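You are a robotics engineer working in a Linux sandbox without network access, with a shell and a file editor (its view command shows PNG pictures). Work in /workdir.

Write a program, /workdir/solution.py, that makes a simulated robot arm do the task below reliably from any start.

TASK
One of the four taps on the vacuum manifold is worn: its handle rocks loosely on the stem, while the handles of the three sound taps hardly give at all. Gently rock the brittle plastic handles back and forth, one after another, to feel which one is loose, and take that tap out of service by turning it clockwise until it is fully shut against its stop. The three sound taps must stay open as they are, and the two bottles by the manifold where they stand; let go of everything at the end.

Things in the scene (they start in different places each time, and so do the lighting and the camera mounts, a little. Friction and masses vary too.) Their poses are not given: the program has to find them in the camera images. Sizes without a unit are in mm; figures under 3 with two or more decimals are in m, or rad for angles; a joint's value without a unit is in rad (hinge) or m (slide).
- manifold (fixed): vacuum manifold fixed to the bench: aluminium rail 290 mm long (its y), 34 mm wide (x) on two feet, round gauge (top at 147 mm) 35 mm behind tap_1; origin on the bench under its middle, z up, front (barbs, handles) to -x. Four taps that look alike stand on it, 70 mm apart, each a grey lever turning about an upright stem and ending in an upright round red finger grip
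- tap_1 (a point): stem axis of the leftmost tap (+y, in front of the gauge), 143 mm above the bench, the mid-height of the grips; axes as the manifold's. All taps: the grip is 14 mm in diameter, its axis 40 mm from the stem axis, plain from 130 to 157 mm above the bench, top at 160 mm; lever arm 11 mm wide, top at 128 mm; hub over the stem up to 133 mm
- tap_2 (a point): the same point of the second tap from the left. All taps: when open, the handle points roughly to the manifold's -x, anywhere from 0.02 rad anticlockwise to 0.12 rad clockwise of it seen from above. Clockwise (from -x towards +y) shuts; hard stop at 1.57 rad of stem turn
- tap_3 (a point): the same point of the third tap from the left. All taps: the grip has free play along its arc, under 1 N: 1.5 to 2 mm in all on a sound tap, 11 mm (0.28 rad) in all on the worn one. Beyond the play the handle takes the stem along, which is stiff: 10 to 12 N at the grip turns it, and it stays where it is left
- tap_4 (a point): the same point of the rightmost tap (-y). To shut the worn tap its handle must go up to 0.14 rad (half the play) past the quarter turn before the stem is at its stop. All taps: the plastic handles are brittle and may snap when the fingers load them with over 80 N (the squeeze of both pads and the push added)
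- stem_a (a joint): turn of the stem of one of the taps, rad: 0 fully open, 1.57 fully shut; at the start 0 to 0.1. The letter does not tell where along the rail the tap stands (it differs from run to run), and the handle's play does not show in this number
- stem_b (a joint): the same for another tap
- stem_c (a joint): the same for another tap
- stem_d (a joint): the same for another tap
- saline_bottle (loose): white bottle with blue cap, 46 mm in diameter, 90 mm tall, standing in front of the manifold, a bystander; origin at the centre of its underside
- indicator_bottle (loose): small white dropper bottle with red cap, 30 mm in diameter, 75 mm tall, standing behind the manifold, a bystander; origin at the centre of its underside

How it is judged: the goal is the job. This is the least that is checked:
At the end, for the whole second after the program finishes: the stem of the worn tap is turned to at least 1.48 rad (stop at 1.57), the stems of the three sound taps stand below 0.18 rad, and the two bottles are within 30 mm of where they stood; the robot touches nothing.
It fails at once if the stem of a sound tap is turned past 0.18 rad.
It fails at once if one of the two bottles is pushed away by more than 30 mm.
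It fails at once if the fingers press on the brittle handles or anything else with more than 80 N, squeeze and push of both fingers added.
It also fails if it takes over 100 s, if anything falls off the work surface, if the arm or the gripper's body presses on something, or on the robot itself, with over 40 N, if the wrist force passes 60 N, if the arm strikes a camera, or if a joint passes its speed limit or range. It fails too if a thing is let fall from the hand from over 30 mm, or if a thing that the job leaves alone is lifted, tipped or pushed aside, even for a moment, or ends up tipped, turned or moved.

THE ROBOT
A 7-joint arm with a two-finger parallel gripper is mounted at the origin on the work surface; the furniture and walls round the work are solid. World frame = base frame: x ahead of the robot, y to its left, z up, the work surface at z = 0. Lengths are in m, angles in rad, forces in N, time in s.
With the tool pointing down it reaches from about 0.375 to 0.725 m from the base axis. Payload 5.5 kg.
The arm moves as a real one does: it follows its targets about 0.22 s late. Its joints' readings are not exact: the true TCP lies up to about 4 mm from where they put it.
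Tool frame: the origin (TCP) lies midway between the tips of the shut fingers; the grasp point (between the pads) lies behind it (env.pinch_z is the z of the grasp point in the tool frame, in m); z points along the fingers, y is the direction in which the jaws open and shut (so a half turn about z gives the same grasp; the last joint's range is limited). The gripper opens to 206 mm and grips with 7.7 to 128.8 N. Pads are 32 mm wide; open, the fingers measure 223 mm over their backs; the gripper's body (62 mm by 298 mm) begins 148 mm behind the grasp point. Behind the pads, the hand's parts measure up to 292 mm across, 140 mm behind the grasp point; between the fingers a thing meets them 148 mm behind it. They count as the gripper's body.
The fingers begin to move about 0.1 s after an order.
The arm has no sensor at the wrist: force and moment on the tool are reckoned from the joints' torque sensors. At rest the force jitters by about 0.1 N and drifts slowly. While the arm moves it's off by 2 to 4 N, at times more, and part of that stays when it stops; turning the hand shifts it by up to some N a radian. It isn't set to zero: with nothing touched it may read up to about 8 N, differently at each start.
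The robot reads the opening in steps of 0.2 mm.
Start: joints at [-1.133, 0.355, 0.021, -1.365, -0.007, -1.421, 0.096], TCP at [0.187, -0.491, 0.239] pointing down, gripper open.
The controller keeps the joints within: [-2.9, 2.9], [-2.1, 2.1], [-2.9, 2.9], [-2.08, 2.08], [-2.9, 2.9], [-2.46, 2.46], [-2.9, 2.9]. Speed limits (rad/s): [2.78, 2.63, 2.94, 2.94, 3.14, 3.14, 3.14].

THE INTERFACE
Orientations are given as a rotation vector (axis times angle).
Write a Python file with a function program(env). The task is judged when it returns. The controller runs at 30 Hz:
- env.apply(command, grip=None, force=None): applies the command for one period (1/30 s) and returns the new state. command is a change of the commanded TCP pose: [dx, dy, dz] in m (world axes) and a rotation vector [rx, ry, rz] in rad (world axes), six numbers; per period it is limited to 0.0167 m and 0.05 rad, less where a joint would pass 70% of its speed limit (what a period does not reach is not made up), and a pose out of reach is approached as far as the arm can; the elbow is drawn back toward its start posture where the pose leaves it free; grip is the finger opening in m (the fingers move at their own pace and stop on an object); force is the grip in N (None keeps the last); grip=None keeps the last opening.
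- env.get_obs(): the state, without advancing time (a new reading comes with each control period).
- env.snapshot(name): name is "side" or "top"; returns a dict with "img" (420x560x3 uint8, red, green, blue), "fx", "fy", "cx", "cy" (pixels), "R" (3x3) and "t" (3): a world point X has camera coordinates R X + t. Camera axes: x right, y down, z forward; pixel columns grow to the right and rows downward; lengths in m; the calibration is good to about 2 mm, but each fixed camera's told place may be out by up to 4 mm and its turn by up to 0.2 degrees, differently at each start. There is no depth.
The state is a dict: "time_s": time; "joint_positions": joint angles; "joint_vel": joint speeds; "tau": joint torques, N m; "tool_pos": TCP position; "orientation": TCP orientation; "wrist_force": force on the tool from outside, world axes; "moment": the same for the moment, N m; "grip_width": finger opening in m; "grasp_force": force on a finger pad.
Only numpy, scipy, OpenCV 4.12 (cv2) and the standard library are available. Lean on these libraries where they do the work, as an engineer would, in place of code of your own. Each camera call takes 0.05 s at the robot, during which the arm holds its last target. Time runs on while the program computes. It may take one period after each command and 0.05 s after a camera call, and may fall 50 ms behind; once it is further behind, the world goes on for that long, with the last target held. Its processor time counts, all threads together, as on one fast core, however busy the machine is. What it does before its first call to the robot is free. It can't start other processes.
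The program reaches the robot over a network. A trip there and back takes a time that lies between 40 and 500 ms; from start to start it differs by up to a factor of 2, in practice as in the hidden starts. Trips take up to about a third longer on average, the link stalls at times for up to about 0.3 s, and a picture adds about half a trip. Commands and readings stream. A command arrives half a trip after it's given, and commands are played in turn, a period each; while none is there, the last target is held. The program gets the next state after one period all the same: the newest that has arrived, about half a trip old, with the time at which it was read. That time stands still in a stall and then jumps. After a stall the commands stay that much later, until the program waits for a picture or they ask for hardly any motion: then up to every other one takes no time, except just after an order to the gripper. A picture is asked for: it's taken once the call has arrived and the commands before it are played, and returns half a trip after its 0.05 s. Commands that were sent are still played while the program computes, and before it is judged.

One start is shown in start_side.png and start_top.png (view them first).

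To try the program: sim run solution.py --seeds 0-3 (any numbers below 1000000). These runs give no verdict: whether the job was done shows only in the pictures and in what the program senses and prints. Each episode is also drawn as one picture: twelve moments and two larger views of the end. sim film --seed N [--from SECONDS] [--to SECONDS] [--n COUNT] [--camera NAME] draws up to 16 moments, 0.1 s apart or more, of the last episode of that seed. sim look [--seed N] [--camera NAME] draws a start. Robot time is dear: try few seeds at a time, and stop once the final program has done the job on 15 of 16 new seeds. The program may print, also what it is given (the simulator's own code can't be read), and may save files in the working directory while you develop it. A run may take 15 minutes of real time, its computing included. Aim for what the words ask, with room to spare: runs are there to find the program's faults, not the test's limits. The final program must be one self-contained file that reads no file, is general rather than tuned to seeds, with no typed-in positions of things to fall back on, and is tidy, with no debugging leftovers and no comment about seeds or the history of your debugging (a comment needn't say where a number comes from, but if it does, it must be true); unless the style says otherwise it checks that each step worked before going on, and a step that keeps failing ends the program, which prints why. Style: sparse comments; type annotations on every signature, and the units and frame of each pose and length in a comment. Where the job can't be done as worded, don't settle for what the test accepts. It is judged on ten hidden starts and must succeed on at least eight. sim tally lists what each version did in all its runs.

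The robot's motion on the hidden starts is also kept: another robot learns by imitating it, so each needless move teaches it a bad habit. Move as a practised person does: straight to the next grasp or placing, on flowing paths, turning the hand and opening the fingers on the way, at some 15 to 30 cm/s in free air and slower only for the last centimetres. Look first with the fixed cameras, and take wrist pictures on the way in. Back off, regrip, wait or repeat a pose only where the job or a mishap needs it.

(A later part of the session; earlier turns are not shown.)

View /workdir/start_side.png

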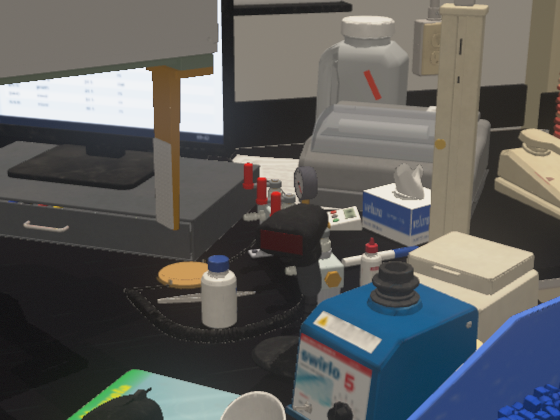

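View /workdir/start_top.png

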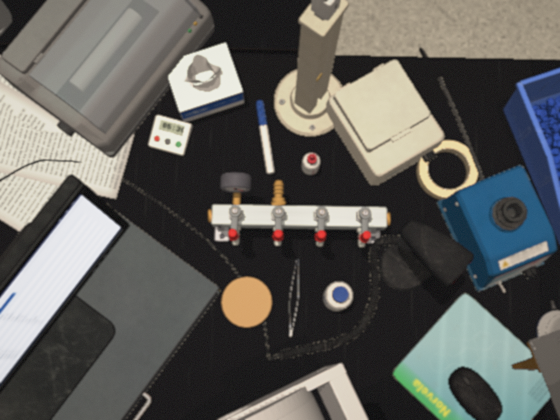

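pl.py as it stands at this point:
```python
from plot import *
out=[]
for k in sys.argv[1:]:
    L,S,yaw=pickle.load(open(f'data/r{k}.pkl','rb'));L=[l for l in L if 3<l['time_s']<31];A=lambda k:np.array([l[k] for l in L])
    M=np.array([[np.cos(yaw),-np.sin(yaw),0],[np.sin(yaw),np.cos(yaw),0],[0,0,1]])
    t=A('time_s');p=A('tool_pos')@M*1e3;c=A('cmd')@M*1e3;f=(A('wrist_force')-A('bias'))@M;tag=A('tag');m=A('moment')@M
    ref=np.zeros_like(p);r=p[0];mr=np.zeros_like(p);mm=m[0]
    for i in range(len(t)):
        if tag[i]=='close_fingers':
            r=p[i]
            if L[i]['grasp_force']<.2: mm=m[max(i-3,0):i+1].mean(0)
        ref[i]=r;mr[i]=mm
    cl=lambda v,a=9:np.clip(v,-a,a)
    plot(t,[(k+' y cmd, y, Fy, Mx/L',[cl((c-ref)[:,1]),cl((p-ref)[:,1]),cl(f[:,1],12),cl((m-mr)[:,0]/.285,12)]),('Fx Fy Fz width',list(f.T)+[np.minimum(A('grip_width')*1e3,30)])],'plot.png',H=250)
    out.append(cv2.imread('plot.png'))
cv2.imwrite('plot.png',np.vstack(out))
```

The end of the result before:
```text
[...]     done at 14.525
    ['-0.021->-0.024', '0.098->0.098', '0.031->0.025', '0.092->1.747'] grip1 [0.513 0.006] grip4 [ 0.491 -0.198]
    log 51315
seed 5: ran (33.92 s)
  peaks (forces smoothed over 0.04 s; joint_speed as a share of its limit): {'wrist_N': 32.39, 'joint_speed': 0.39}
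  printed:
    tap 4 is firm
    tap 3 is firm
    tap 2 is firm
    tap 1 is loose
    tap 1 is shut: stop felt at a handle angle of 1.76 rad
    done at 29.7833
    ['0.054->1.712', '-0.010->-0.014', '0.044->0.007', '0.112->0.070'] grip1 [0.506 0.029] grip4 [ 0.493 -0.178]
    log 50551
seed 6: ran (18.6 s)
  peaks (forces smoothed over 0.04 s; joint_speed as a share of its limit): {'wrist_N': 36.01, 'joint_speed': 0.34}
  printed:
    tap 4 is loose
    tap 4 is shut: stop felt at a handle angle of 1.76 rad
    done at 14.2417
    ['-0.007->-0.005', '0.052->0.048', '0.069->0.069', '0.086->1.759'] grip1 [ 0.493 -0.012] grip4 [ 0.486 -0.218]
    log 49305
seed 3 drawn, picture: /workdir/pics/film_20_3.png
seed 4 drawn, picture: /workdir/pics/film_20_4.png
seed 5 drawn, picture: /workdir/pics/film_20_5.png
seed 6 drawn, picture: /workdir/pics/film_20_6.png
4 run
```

```bash
cd /workdir; python3 pl.py 46651 51315 50551; sim film --seed 5 --from 24.5 --to 30 --n 12 --camera side
```

View /workdir/plot.png

```text
picture: /workdir/pics/part_0_5.png
```

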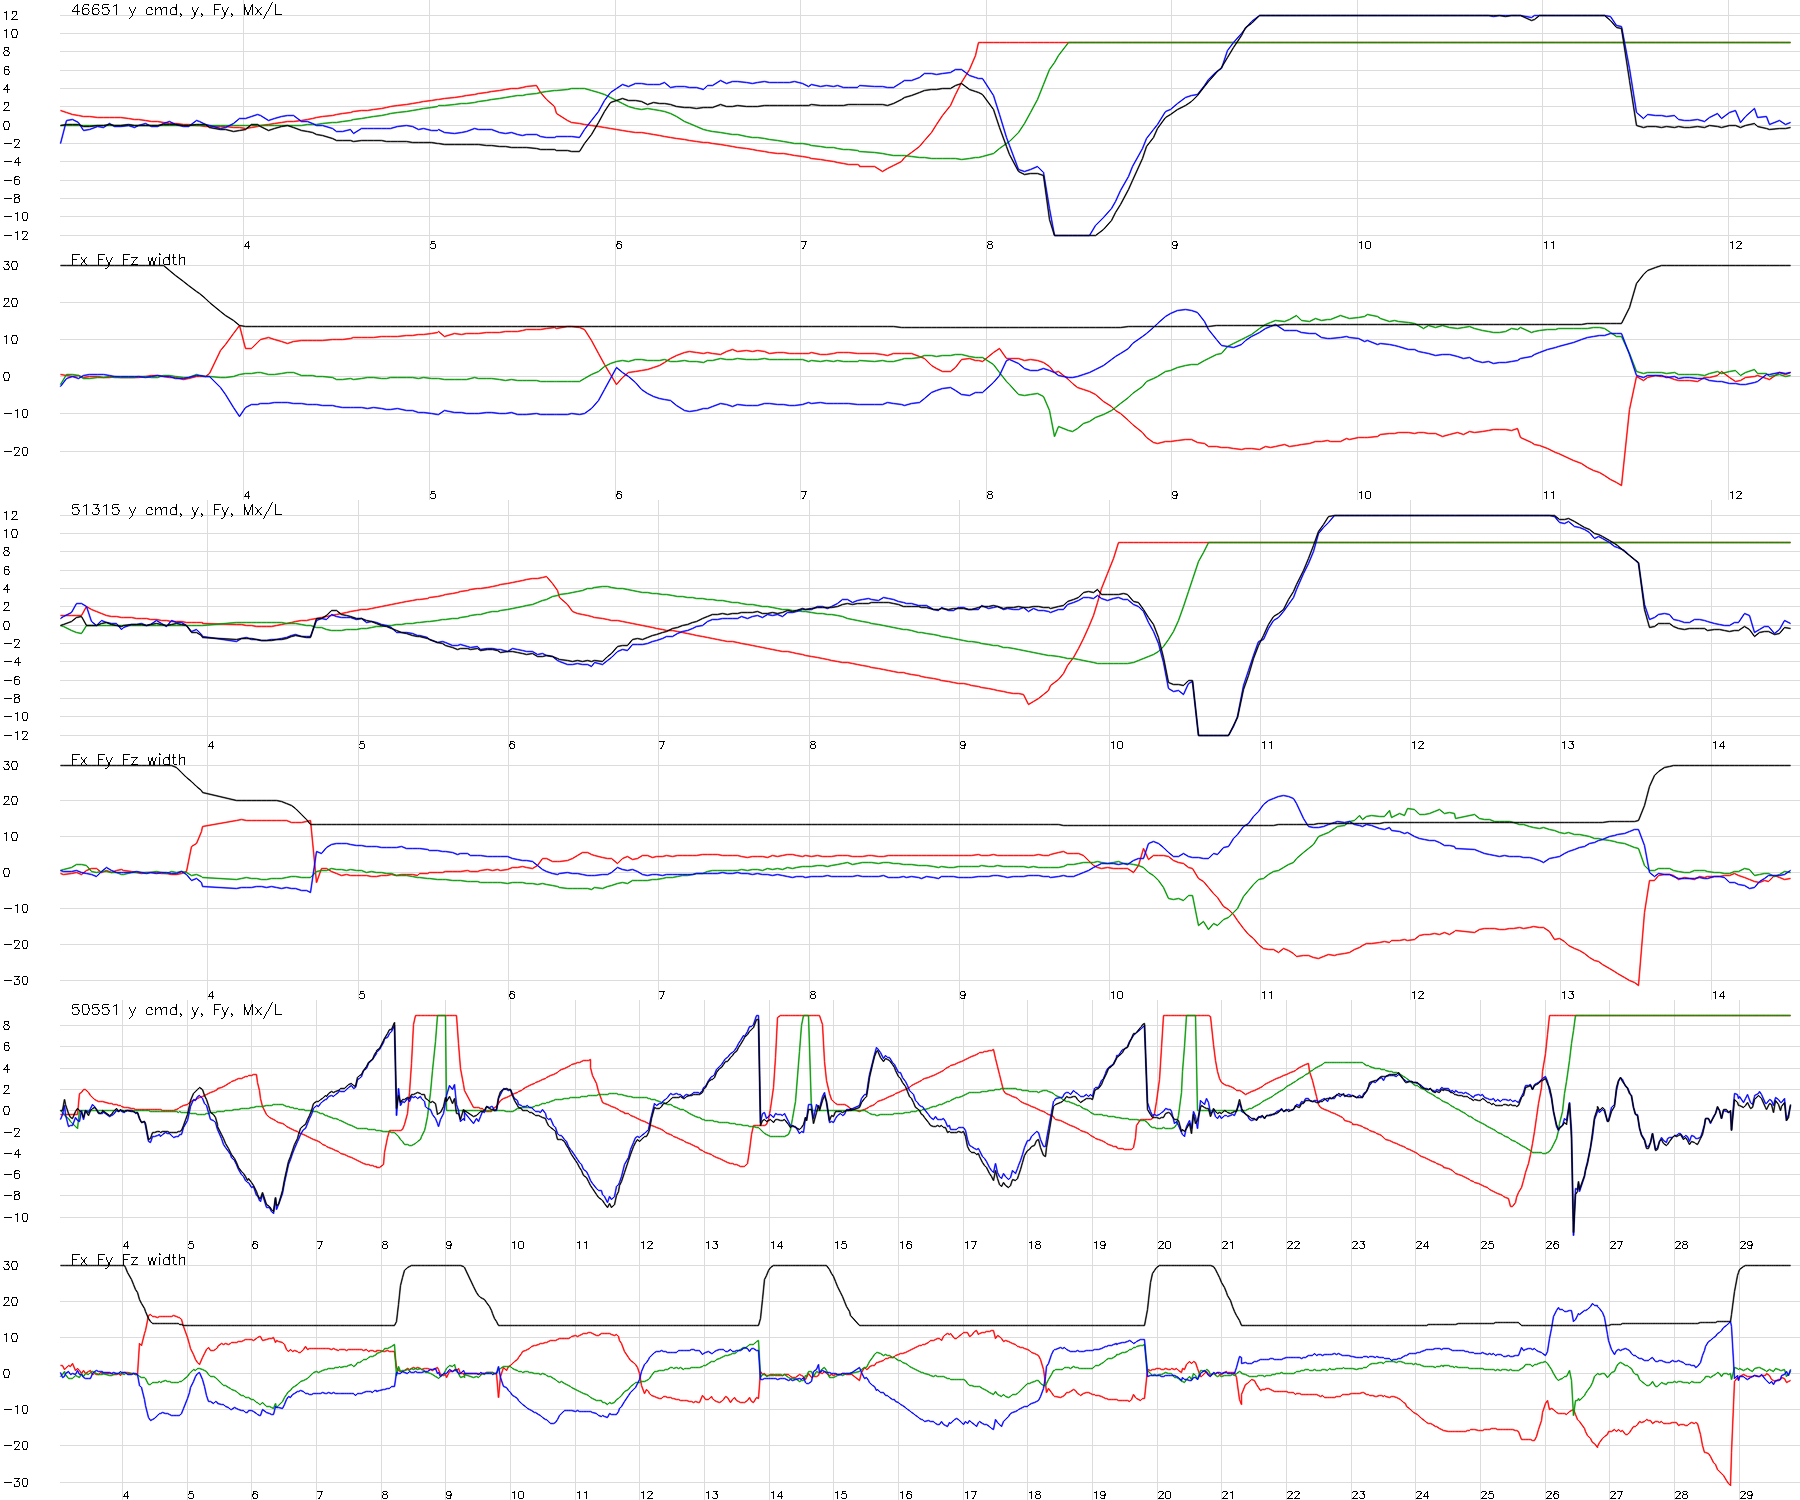

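View /workdir/pics/part_0_5.png

```bash
cd /workdir; cat solution.py; sim run dev.py --seeds 7-10 | grep -v drawn
```

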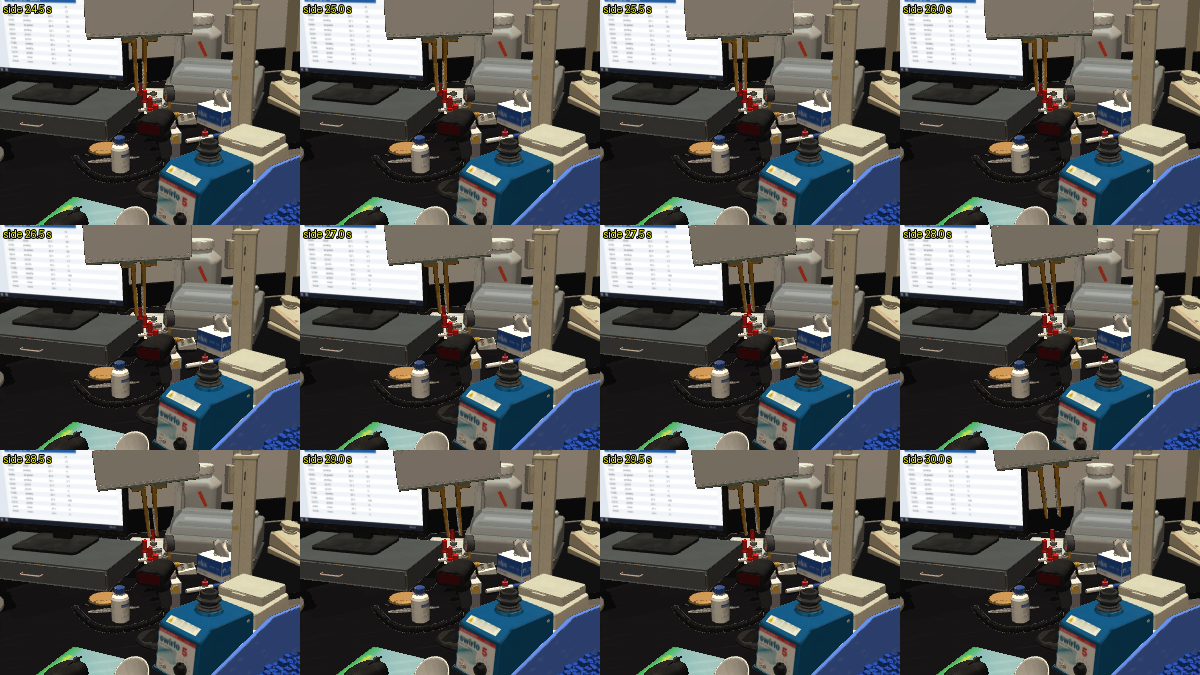

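```text
"""Find the worn tap of the vacuum manifold by feel and turn it shut.

Units are m, rad, N and s. Positions are in the world frame unless noted. A heading is the
direction of a horizontal line, anticlockwise from world +x seen from above. A handle's angle
is clockwise from the manifold's -x.

The hand points down with its jaws along the lever, so closing on a grip cannot turn it, and
the open fingers can glide along the row from one grip to the next.
"""
from collections import deque
from dataclasses import dataclass
from itertools import combinations
from typing import Any

import cv2
import numpy as np
from scipy.spatial.transform import Rotation

DT = 1 / 30

# Manifold: lengths in m, heights above the bench, handle angles in rad.
TAP_OFFSETS = np.array([0.105, 0.035, -0.035, -0.105])  # taps 1 to 4 along the manifold's y
LEVER = 0.040
GRIP_RADIUS = 0.007
GRIP_Z = 0.145
MEAN_OPEN_ANGLE = 0.05
STOP_ANGLE = 1.71  # worn handle with its stem at the stop

# Hand: TCP heights above the bench and finger openings in m, forces in N.
WORK_Z = 0.141
CLEAR_Z = 0.200
ENTRY_OPENING = 0.044
GLIDE_OPENING = 0.030
HELD_WIDTH = 0.0135  # opening with both pads on a grip
CLOSING_SPEED = 0.04  # m/s
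ROCK_SQUEEZE = 7.7
TURN_SQUEEZE = 15.0
BUMP_FORCE = 25.0
MOMENT_ARM = 0.285  # m from a held grip up to the point about which the moment is reported

# Rocking: lengths in m along the grip's arc.
ROCK_SPEED = 0.003  # m/s
FEEL_FORCES = (6.3, 7.5)  # N that mark the end of the play, in the first and second round
FORTH_TRAVEL = 0.0035
FIRM_TRAVEL = 0.005
LOOSE_TRAVEL = 0.007
ARM_SLACK = 0.0035  # commanded motion that joint friction swallows on a reversal

# Shutting.
STOP_FORCE = 23.0  # N
JAM_FORCE = 50.0  # N
CREEP_SPEED = 0.008  # m/s
HOLD_OFFSET = 0.0045  # m off the middle of the pads, as the grip rolls along them in the turn
# Tilt of the hand at the end of the turn, a rotation vector in the manifold's axes. It keeps
# the wide gripper body off the post behind the rail and the monitor beside tap 1.
END_LEAN = np.array([0.05, -0.09, 0.0])


class StepFailed(Exception):
    """A step did not work; the message says why."""


def unit(heading: float) -> np.ndarray:
    """Horizontal unit vector, world frame."""
    return np.array([np.cos(heading), np.sin(heading), 0.0])


def ease(fraction: float) -> float:
    """Minimum-jerk ramp from 0 to 1."""
    s = float(np.clip(fraction, 0.0, 1.0))
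    return s**3 * (10 - 15 * s + 6 * s * s)


def ticks(duration: float) -> np.ndarray:
    """Elapsed time in s at the end of each control period."""
    return DT * np.arange(1, round(duration / DT) + 1)


@dataclass
class Tap:
    number: int
    grip: np.ndarray  # TCP position that holds the grip, m, world frame
    angle: float  # handle angle, rad
    yaw: float  # heading of the manifold's x, rad

    def inward(self, angle: float) -> np.ndarray:
        """Unit vector from grip to stem at a handle angle, world frame."""
        return unit(self.yaw - angle)

    def clockwise(self, angle: float) -> np.ndarray:
        """Unit vector along the grip's arc at a handle angle, world frame."""
        return unit(self.yaw - angle + np.pi / 2)

    @property
    def stem(self) -> np.ndarray:
        """Centre of the arc on which the TCP carries the grip, m, world frame."""
        return self.grip + LEVER * self.inward(self.angle)


class Arm:
    """Keeps the commanded pose of the downward-pointing hand and the newest readings."""

    def __init__(self, env: Any) -> None:
        self.env = env
        self.state = env.get_obs()
        self.target = np.array(self.state["tool_pos"])  # commanded TCP, m, world frame
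        self.rotation = Rotation.from_rotvec(self.state["orientation"])  # tool to world
        jaws = self.rotation.apply([0.0, 1.0, 0.0])
        self.heading = float(np.arctan2(jaws[1], jaws[0]))  # of the tool's y, rad
        self.lean = np.zeros(3)  # tilt from straight down, rotation vector, world axes
        self.opening = float(self.state["grip_width"])  # commanded, m
        self.loads = deque([np.r_[self.state["wrist_force"], self.state["moment"]]], maxlen=4)
        self.bias = self.loads[-1]
        self.fresh = True

    @property
    def position(self) -> np.ndarray:
        """Measured TCP, m, world frame."""
        return np.array(self.state["tool_pos"])

    @property
    def force(self) -> np.ndarray:
        """Force on the hand, N, world axes."""
        return (self.loads[-1] - self.bias)[:3]

    @property
    def tip_force(self) -> np.ndarray:
        """Horizontal force at the fingertips, N, world axes; the moment gives it more exactly."""
        return np.cross([0.0, 0.0, 1.0], (self.loads[-1] - self.bias)[3:]) / MOMENT_ARM

    @property
    def width(self) -> float:
        """Measured finger opening, m."""
        return float(self.state["grip_width"])

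    def tare(self) -> None:
        self.bias = np.mean(self.loads, axis=0)

    def nearest_heading(self, heading: float) -> float:
        """The heading, or its half turn, that is closer to the present one."""
        return self.heading + (heading - self.heading + np.pi / 2) % np.pi - np.pi / 2

    def step(self, target: np.ndarray, heading: float | None = None,
             opening: float | None = None, squeeze: float | None = None) -> None:
        """Command one period: TCP target (m, world frame), jaw heading, opening (m), grip (N)."""
        self.heading = self.heading if heading is None else heading
        self.opening = self.opening if opening is None else opening
        upright = Rotation.from_euler("xz", [np.pi, self.heading + np.pi / 2])
        rotation = Rotation.from_rotvec(self.lean) * upright
        command = np.r_[target - self.target, (rotation * self.rotation.inv()).as_rotvec()]
        state = self.env.apply(command, grip=opening, force=squeeze)
        self.fresh = state["time_s"] > self.state["time_s"]
        self.state, self.target, self.rotation = state, np.array(target), rotation
        self.loads.append(np.r_[state["wrist_force"], state["moment"]])

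    def move(self, goal: np.ndarray, duration: float, heading: float | None = None) -> None:
        """Smooth straight move of the TCP to goal (m, world frame)."""
        start, start_heading = self.target, self.heading
        turn = 0.0 if heading is None else self.nearest_heading(heading) - start_heading
        for t in ticks(duration):
            s = ease(t / duration)
            self.step(start + s * (goal - start), start_heading + s * turn)
            self.check_bump()

    def check_bump(self) -> None:
        if self.state["grasp_force"] < 1.0 and np.linalg.norm(self.force) > BUMP_FORCE:
            raise StepFailed("the hand bumped into something")


def red_spots(shot: dict[str, Any]) -> np.ndarray:
    """World x, y (m) of the grip-sized red spots in a picture, taken to lie at grip height."""
    image = shot["img"].astype(np.float32)
    redness = (image[..., 0] - image[..., 1:].max(axis=2)) / (image[..., 0] + 20)
    _, _, stats, centres = cv2.connectedComponentsWithStats((redness > 0.4).astype(np.uint8))
    area = stats[:, cv2.CC_STAT_AREA]
    pixels = centres[(area > 30) & (area < 220)]
    rotation = np.asarray(shot["R"])
    eye = -rotation.T @ np.asarray(shot["t"])
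    slopes = (pixels - [shot["cx"], shot["cy"]]) / [shot["fx"], shot["fy"]]
    rays = np.c_[slopes, np.ones(len(pixels))] @ rotation
    return (eye + rays * (GRIP_Z - eye[2]) / rays[:, 2:])[:, :2]


def fit_row(grips: np.ndarray) -> tuple[float, list[Tap]]:
    """Read four points (world x, y, m) as the grips; gives the misfit (m) and taps 1 to 4."""
    grips = grips[np.argsort(-grips[:, 1])]
    centred = grips - grips.mean(axis=0)
    along = TAP_OFFSETS @ centred
    along /= np.linalg.norm(along)
    misfit = float(np.linalg.norm(centred - np.outer(TAP_OFFSETS, along), axis=1).max())
    yaw = float(np.arctan2(-along[0], along[1]))
    angles = MEAN_OPEN_ANGLE + (centred @ along - TAP_OFFSETS) / LEVER
    holds = grips - HOLD_OFFSET * along
    return misfit, [Tap(i + 1, np.r_[holds[i], WORK_Z], angles[i], yaw) for i in range(4)]


def find_taps(env: Any) -> list[Tap]:
    for _ in range(3):
        spots = red_spots(env.snapshot("top"))
        rows = [fit_row(np.array(four)) for four in combinations(spots, 4)]
        misfit, taps = min(rows, key=lambda row: row[0], default=(np.inf, []))
        if misfit < 0.010:
            return taps
    raise StepFailed("the top camera shows no row of four red grips")


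def approach(arm: Arm, tap: Tap) -> None:
    """Sweep over the clutter and curve down so that the fingers straddle the grip."""
    start, start_heading = arm.target, arm.heading
    turn = arm.nearest_heading(tap.yaw - tap.angle) - start_heading
    across = max(1.2, float(np.linalg.norm(tap.grip - start)) / 0.18)  # s
    overlap, descent = 0.8, 1.4  # s
    arm.step(start, opening=ENTRY_OPENING, squeeze=ROCK_SQUEEZE)
    for t in ticks(across - overlap + descent):
        s, down = ease(t / across), ease((t - across + overlap) / descent)
        arm.step(start + [s, s, down] * (tap.grip - start), start_heading + s * turn)
        arm.check_bump()


def grip_offset(arm: Arm) -> np.ndarray:
    """Held grip relative to the TCP along the jaws, m, world axes: one pad alone leaves a gap."""
    jaws = unit(arm.heading)
    return np.sign(arm.force @ jaws) * max(arm.width - HELD_WIDTH, 0.0) / 2 * jaws


def close_fingers(arm: Arm) -> bool:
    """Close gently, zeroing the force until the pads touch; True if they stopped on something."""
    touched = 0
    for _ in ticks(2.5):
        arm.step(arm.target, opening=max(arm.opening - CLOSING_SPEED * DT, 0.0))
        if arm.width < HELD_WIDTH - 0.004:
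            return False
        if arm.state["grasp_force"] < 0.2 and not touched:
            arm.tare()
        touched += arm.state["grasp_force"] > 0.7 * ROCK_SQUEEZE
        if touched >= 3:
            return True
    return False


def grasp(arm: Arm, tap: Tap, taps: list[Tap]) -> None:
    """Take the grip, centre the hand on it, and correct all taps by where it was felt."""
    inward, sideways = tap.inward(tap.angle), tap.clockwise(tap.angle)
    for shift in (0.0, 0.015, -0.015):  # m along the arc
        if shift:
            let_go(arm)
            arm.move(tap.grip + shift * sideways, 0.6)
        if close_fingers(arm):
            break
    else:
        raise StepFailed(f"the fingers did not find the grip of tap {tap.number}")
    offset = grip_offset(arm)
    correction = ((arm.position + offset - tap.grip) @ inward) * inward + shift * sideways
    for other in taps:
        other.grip = other.grip + correction
    tap.grip = np.r_[(arm.position + offset)[:2], WORK_Z]
    if np.linalg.norm(offset) > 0.0007:
        arm.move(arm.target + offset, 0.4)


def stroke(arm: Arm, direction: np.ndarray, length: float, limit: float, slack: float) -> float:
    """Ease the grip along direction (world unit vector), after taking up the arm's slack (m).

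    Ends after length (m) or when the grip resists with limit (N); gives the travel made (m).
    """
    rearmost = arm.position @ direction
    for _ in ticks(10.0):
        rearmost = min(rearmost, arm.position @ direction)
        travel, resistance = arm.position @ direction - rearmost, -arm.tip_force @ direction
        if travel >= length or resistance > limit:
            return float(travel)
        take_up = min(slack, 0.02 * DT)
        slack -= take_up
        # Slow down as the handle resists, and do not press on blind while the link stalls.
        speed = ROCK_SPEED * np.clip((limit + 1.0 - resistance) / 4.0, 0.0, 1.0) * arm.fresh
        arm.step(arm.target + (take_up + speed * DT) * direction)
    raise StepFailed("the hand neither moved nor met resistance while rocking")


def is_loose(arm: Arm, tap: Tap, limit: float) -> bool:
    """Rock the held handle forth and back, and once more if that leaves doubt."""
    forth = tap.clockwise(tap.angle)
    gave = stroke(arm, forth, FORTH_TRAVEL, limit, 0.0) >= FORTH_TRAVEL
    for direction in (-forth, forth, -forth):
        travel = stroke(arm, direction, LOOSE_TRAVEL, limit, ARM_SLACK)
        if travel >= LOOSE_TRAVEL:
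            return True
        if travel < FIRM_TRAVEL and not gave:
            break
    return False


def let_go(arm: Arm) -> None:
    """Open the fingers while the arm relaxes to where it stands."""
    start, rest = arm.target, np.r_[arm.position[:2], arm.target[2]]
    arm.step(start, opening=GLIDE_OPENING)
    for t in ticks(1.5):
        arm.step(start + ease(t / 0.15) * (rest - start))
        if arm.width > GLIDE_OPENING - 0.006:
            return
    raise StepFailed("the fingers did not open")


def find_worn(arm: Arm, taps: list[Tap]) -> Tap:
    """Try the taps in turn from the near end; ends with the worn one held."""
    order = sorted(taps, key=lambda tap: np.linalg.norm(tap.grip - arm.target))
    approach(arm, order[0])
    for limit in FEEL_FORCES:
        for tap in order:
            if np.linalg.norm(tap.grip - arm.target) > 0.02:
                arm.move(tap.grip, 0.7, tap.yaw - tap.angle)
            grasp(arm, tap, taps)
            if is_loose(arm, tap, limit):
                print(f"tap {tap.number} is loose")
                return tap
            print(f"tap {tap.number} is firm")
            let_go(arm)
        order.reverse()
    raise StepFailed("no handle felt loose in two rounds")


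def shut(arm: Arm, tap: Tap) -> None:
    """Carry the held grip round its arc, then creep on until the stop is felt."""
    jaws, sideways = tap.inward(tap.angle), tap.clockwise(tap.angle)
    lean = Rotation.from_euler("z", tap.yaw).apply(END_LEAN)
    first = tap.angle + (arm.target - tap.grip) @ sideways / LEVER
    sweep, creep = 2.0, CREEP_SPEED / LEVER  # s, rad/s
    swing = STOP_ANGLE - first - creep * sweep
    for t in ticks(sweep + 3.0):
        angle = min(first + swing * ease(t / sweep) + creep * t, STOP_ANGLE)
        # The hand runs ahead by as much as the round grip rolls along the pad.
        lead = GRIP_RADIUS * (angle - tap.angle) * sideways
        press = CREEP_SPEED * max(t - sweep, 0.0) * jaws
        arm.lean = ease(t / sweep) * lean
        arm.step(tap.stem - LEVER * tap.inward(angle) + lead + press, squeeze=TURN_SQUEEZE)
        if arm.width < HELD_WIDTH - 0.004:
            raise StepFailed(f"the grip of tap {tap.number} slipped out of the fingers")
        if np.linalg.norm(arm.force) > JAM_FORCE:
            raise StepFailed(f"tap {tap.number} jammed")
        carried = (arm.position + grip_offset(arm) - tap.grip) @ jaws
        reached = tap.angle + np.arccos(np.clip(1 - carried / LEVER, -1.0, 1.0))
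        if t > sweep and reached > STOP_ANGLE - 0.04 and -arm.force @ jaws > STOP_FORCE:
            print(f"tap {tap.number} is shut: stop felt at a handle angle of {reached:.2f} rad")
            return
    raise StepFailed(f"no stop felt on tap {tap.number}; its handle is at {reached:.2f} rad")


def withdraw(arm: Arm) -> None:
    let_go(arm)
    start = arm.target
    for t in ticks(0.7):
        arm.step(start + [0.0, 0.0, ease(t / 0.7) * max(CLEAR_Z - start[2], 0.0)])
    for _ in ticks(1.0):
        if arm.position[2] > CLEAR_Z - 0.015:
            return
        arm.step(arm.target)
    raise StepFailed("the hand did not lift clear")


def program(env: Any) -> None:
    arm = Arm(env)
    try:
        taps = find_taps(env)
        try:
            shut(arm, find_worn(arm, taps))
        finally:
            withdraw(arm)
    except StepFailed as reason:
        print(f"Stopped: {reason}")
seed 7: ran (32.22 s)
  peaks (forces smoothed over 0.04 s; joint_speed as a share of its limit): {'wrist_N': 33.92, 'joint_speed': 0.4}
  printed:
    tap 4 is firm
    tap 3 is firm
    tap 2 is firm
    tap 1 is loose
    tap 1 is shut: stop felt at a handle angle of 1.77 rad
    done at 28.2167
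    ['-0.021->1.719', '0.105->0.101', '0.074->0.041', '0.043->0.005'] grip1 [0.501 0.035] grip4 [ 0.486 -0.172]
    log 50050
seed 8: ran (18.01 s)
  peaks (forces smoothed over 0.04 s; joint_speed as a share of its limit): {'wrist_N': 34.44, 'joint_speed': 0.33}
  printed:
    tap 4 is loose
    tap 4 is shut: stop felt at a handle angle of 1.76 rad
    done at 13.925
    ['-0.029->-0.029', '0.070->0.070', '0.056->0.058', '0.103->1.758'] grip1 [0.473 0.036] grip4 [ 0.483 -0.169]
    log 47265
seed 9: ran (16.23 s)
  peaks (forces smoothed over 0.04 s; joint_speed as a share of its limit): {'wrist_N': 31.95, 'joint_speed': 0.3}
  printed:
    tap 4 is loose
    tap 4 is shut: stop felt at a handle angle of 1.75 rad
    done at 12.1167
    ['0.007->0.005', '0.092->0.093', '0.064->0.070', '0.037->1.766'] grip1 [ 0.503 -0.016] grip4 [ 0.514 -0.224]
    log 50340
seed 10: ran (36.93 s)
  peaks (forces smoothed over 0.04 s; joint_speed as a share of its limit): {'wrist_N': 35.47, 'joint_speed': 0.38}
  printed:
    tap 4 is firm
    tap 3 is firm
    tap 2 is firm
    tap 1 is loose
    tap 1 is shut: stop felt at a handle angle of 1.76 rad
    done at 32.8167
    ['-0.002->1.729', '-0.008->-0.038', '0.108->0.061', '0.102->0.083'] grip1 [ 0.516 -0.018] grip4 [ 0.498 -0.223]
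    log 51604
4 run
```

```bash
cd /workdir; sim run solution.py --seeds 2000-2007 | tee f1.txt | grep -v drawn
```

```text
seed 2000: ran (18.22 s)
  peaks (forces smoothed over 0.04 s; joint_speed as a share of its limit): {'wrist_N': 35.26, 'joint_speed': 0.32}
  printed:
    tap 4 is firm
    tap 3 is loose
    tap 3 is shut: stop felt at a handle angle of 1.77 rad
seed 2001: ran (24.34 s)
  peaks (forces smoothed over 0.04 s; joint_speed as a share of its limit): {'wrist_N': 39.17, 'joint_speed': 0.31}
  printed:
    tap 4 is firm
    tap 3 is firm
    tap 2 is loose
    tap 2 is shut: stop felt at a handle angle of 1.77 rad
seed 2002: ran (24.39 s)
  peaks (forces smoothed over 0.04 s; joint_speed as a share of its limit): {'wrist_N': 33.44, 'joint_speed': 0.35}
  printed:
    tap 4 is firm
    tap 3 is firm
    tap 2 is loose
    tap 2 is shut: stop felt at a handle angle of 1.76 rad
seed 2003: ran (24.07 s)
  peaks (forces smoothed over 0.04 s; joint_speed as a share of its limit): {'wrist_N': 29.51, 'joint_speed': 0.31}
  printed:
    tap 4 is firm
    tap 3 is firm
    tap 2 is loose
    tap 2 is shut: stop felt at a handle angle of 1.77 rad
seed 2004: ran (23.72 s)
  peaks (forces smoothed over 0.04 s; joint_speed as a share of its limit): {'wrist_N': 31.8, 'joint_speed': 0.29}
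  printed:
    tap 4 is firm
    tap 3 is firm
    tap 2 is loose
    tap 2 is shut: stop felt at a handle angle of 1.76 rad
seed 2005: ran (28.94 s)
  peaks (forces smoothed over 0.04 s; joint_speed as a share of its limit): {'wrist_N': 31.52, 'joint_speed': 0.3}
  printed:
    tap 4 is firm
    tap 3 is firm
    tap 2 is firm
    tap 1 is loose
    tap 1 is shut: stop felt at a handle angle of 1.76 rad
seed 2006: ran (29.43 s)
  peaks (forces smoothed over 0.04 s; joint_speed as a share of its limit): {'wrist_N': 33.62, 'joint_speed': 0.33}
  printed:
    tap 4 is firm
    tap 3 is firm
    tap 2 is firm
    tap 1 is loose
    tap 1 is shut: stop felt at a handle angle of 1.76 rad
seed 2007: ran (14.18 s)
  peaks (forces smoothed over 0.04 s; joint_speed as a share of its limit): {'wrist_N': 37.29, 'joint_speed': 0.33}
  printed:
    tap 4 is loose
    tap 4 is shut: stop felt at a handle angle of 1.76 rad
8 run
```

```bash
cd /workdir; sim run solution.py --seeds 2008-2015 | tee f2.txt | grep -v drawn; python3 - <<'E'
import cv2,numpy as np,re
fs=re.findall(r'picture: (\S+)',open('f1.txt').read()+open('f2.txt').read());c=[]
for f in fs:
    im=cv2.imread(f)[675:,600:][70:380,190:450];im=cv2.resize(im,None,fx=1.7,fy=1.7,interpolation=cv2.INTER_CUBIC)
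    cv2.putText(im,f[-8:-4],(5,25),0,.8,(0,255,255),2);c.append(im)
print(len(c));cv2.imwrite('m.png',np.vstack([np.hstack(c[i:i+4]) for i in range(0,len(c),4)]))
E
sim tally
```

View /workdir/m.png

```text
seed 2008: ran (20.89 s)
  peaks (forces smoothed over 0.04 s; joint_speed as a share of its limit): {'wrist_N': 39.51, 'joint_speed': 0.37}
  printed:
    tap 4 is firm
    tap 3 is loose
    tap 3 is shut: stop felt at a handle angle of 1.76 rad
seed 2009: ran (30.77 s)
  peaks (forces smoothed over 0.04 s; joint_speed as a share of its limit): {'wrist_N': 28.49, 'joint_speed': 0.34}
  printed:
    tap 4 is firm
    tap 3 is firm
    tap 2 is firm
    tap 1 is loose
    tap 1 is shut: stop felt at a handle angle of 1.75 rad
seed 2010: ran (19.23 s)
  peaks (forces smoothed over 0.04 s; joint_speed as a share of its limit): {'wrist_N': 38.21, 'joint_speed': 0.35}
  printed:
    tap 4 is firm
    tap 3 is loose
    tap 3 is shut: stop felt at a handle angle of 1.77 rad
seed 2011: ran (19.81 s)
  peaks (forces smoothed over 0.04 s; joint_speed as a share of its limit): {'wrist_N': 38.79, 'joint_speed': 0.34}
  printed:
    tap 4 is firm
    tap 3 is loose
    tap 3 is shut: stop felt at a handle angle of 1.77 rad
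seed 2012: ran (23.42 s)
  peaks (forces smoothed over 0.04 s; joint_speed as a share of its limit): {'wrist_N': 28.48, 'joint_speed': 0.35}
  printed:
    tap 4 is firm
    tap 3 is firm
    tap 2 is loose
    tap 2 is shut: stop felt at a handle angle of 1.77 rad
seed 2013: ran (24.65 s)
  peaks (forces smoothed over 0.04 s; joint_speed as a share of its limit): {'wrist_N': 34.27, 'joint_speed': 0.3}
  printed:
    tap 4 is firm
    tap 3 is firm
    tap 2 is loose
    tap 2 is shut: stop felt at a handle angle of 1.76 rad
seed 2014: ran (21.57 s)
  peaks (forces smoothed over 0.04 s; joint_speed as a share of its limit): {'wrist_N': 28.05, 'joint_speed': 0.31}
  printed:
    tap 4 is firm
    tap 3 is firm
    tap 2 is loose
    tap 2 is shut: stop felt at a handle angle of 1.77 rad
seed 2015: ran (13.54 s)
  peaks (forces smoothed over 0.04 s; joint_speed as a share of its limit): {'wrist_N': 33.27, 'joint_speed': 0.3}
  printed:
    tap 4 is loose
    tap 4 is shut: stop felt at a handle angle of 1.76 rad
8 run
16
version 1, probe.py: 4 runs, on seeds 0-3; peak wrist force 0 N, highest fall 0 mm, largest shift of a thing to be left alone 0 mm
version 2, exp1.py: 1 runs, on seeds 0; peak wrist force 20 N, highest fall 0 mm, largest shift of a thing to be left alone 0 mm
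version 3, dev.py: 3 runs, on seeds 0-2; peak wrist force 36 N, highest fall 0 mm, largest shift of a thing to be left alone 0 mm
version 4, exp2.py: 2 runs, on seeds 118,134; peak wrist force 30 N, highest fall 0 mm, largest shift of a thing to be left alone 0 mm
version 5, exp2.py: 1 runs, on seeds 118; peak wrist force 21 N, highest fall 0 mm, largest shift of a thing to be left alone 0 mm
version 6, dev.py: 5 runs, on seeds 3-5,118,134; peak wrist force 40 N, highest fall 0 mm, largest shift of a thing to be left alone 0 mm
version 7, dev.py: 8 runs, on seeds 3-10; peak wrist force 36 N, highest fall 0 mm, largest shift of a thing to be left alone 0 mm
version 8, solution.py as it stands: 16 runs, on seeds 2000-2015; peak wrist force 40 N, highest fall 0 mm, largest shift of a thing to be left alone 0 mm
```

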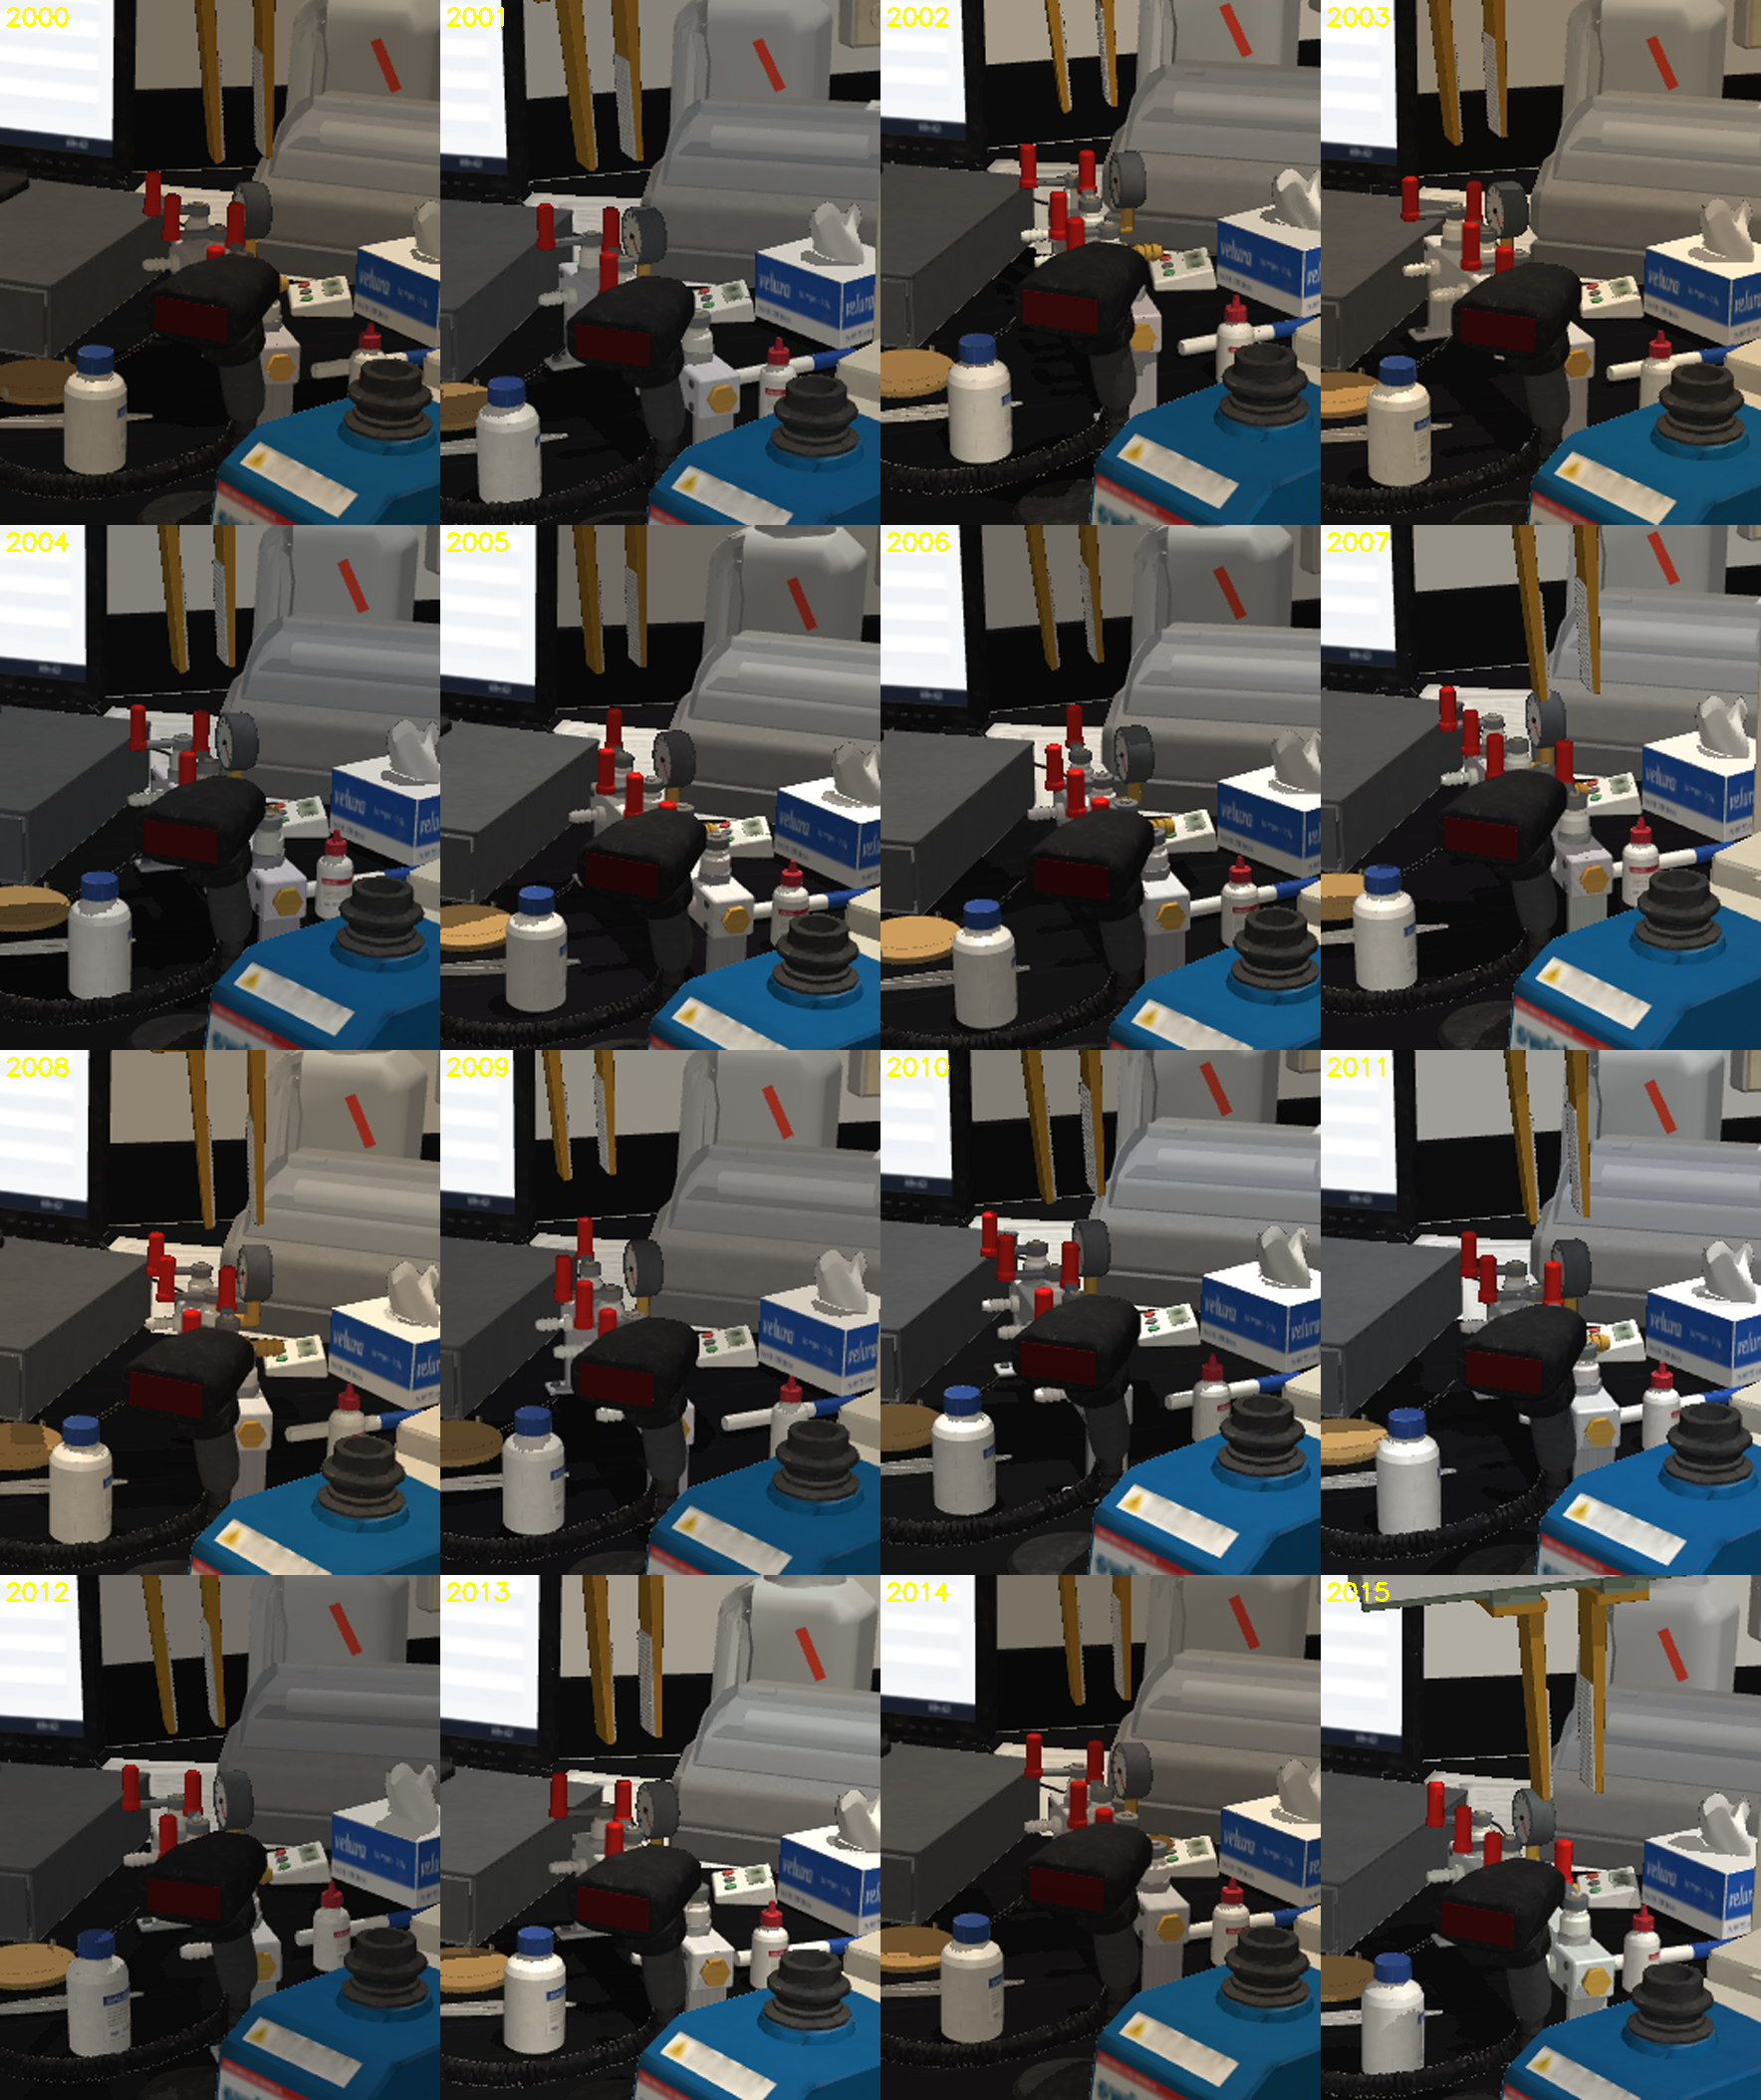

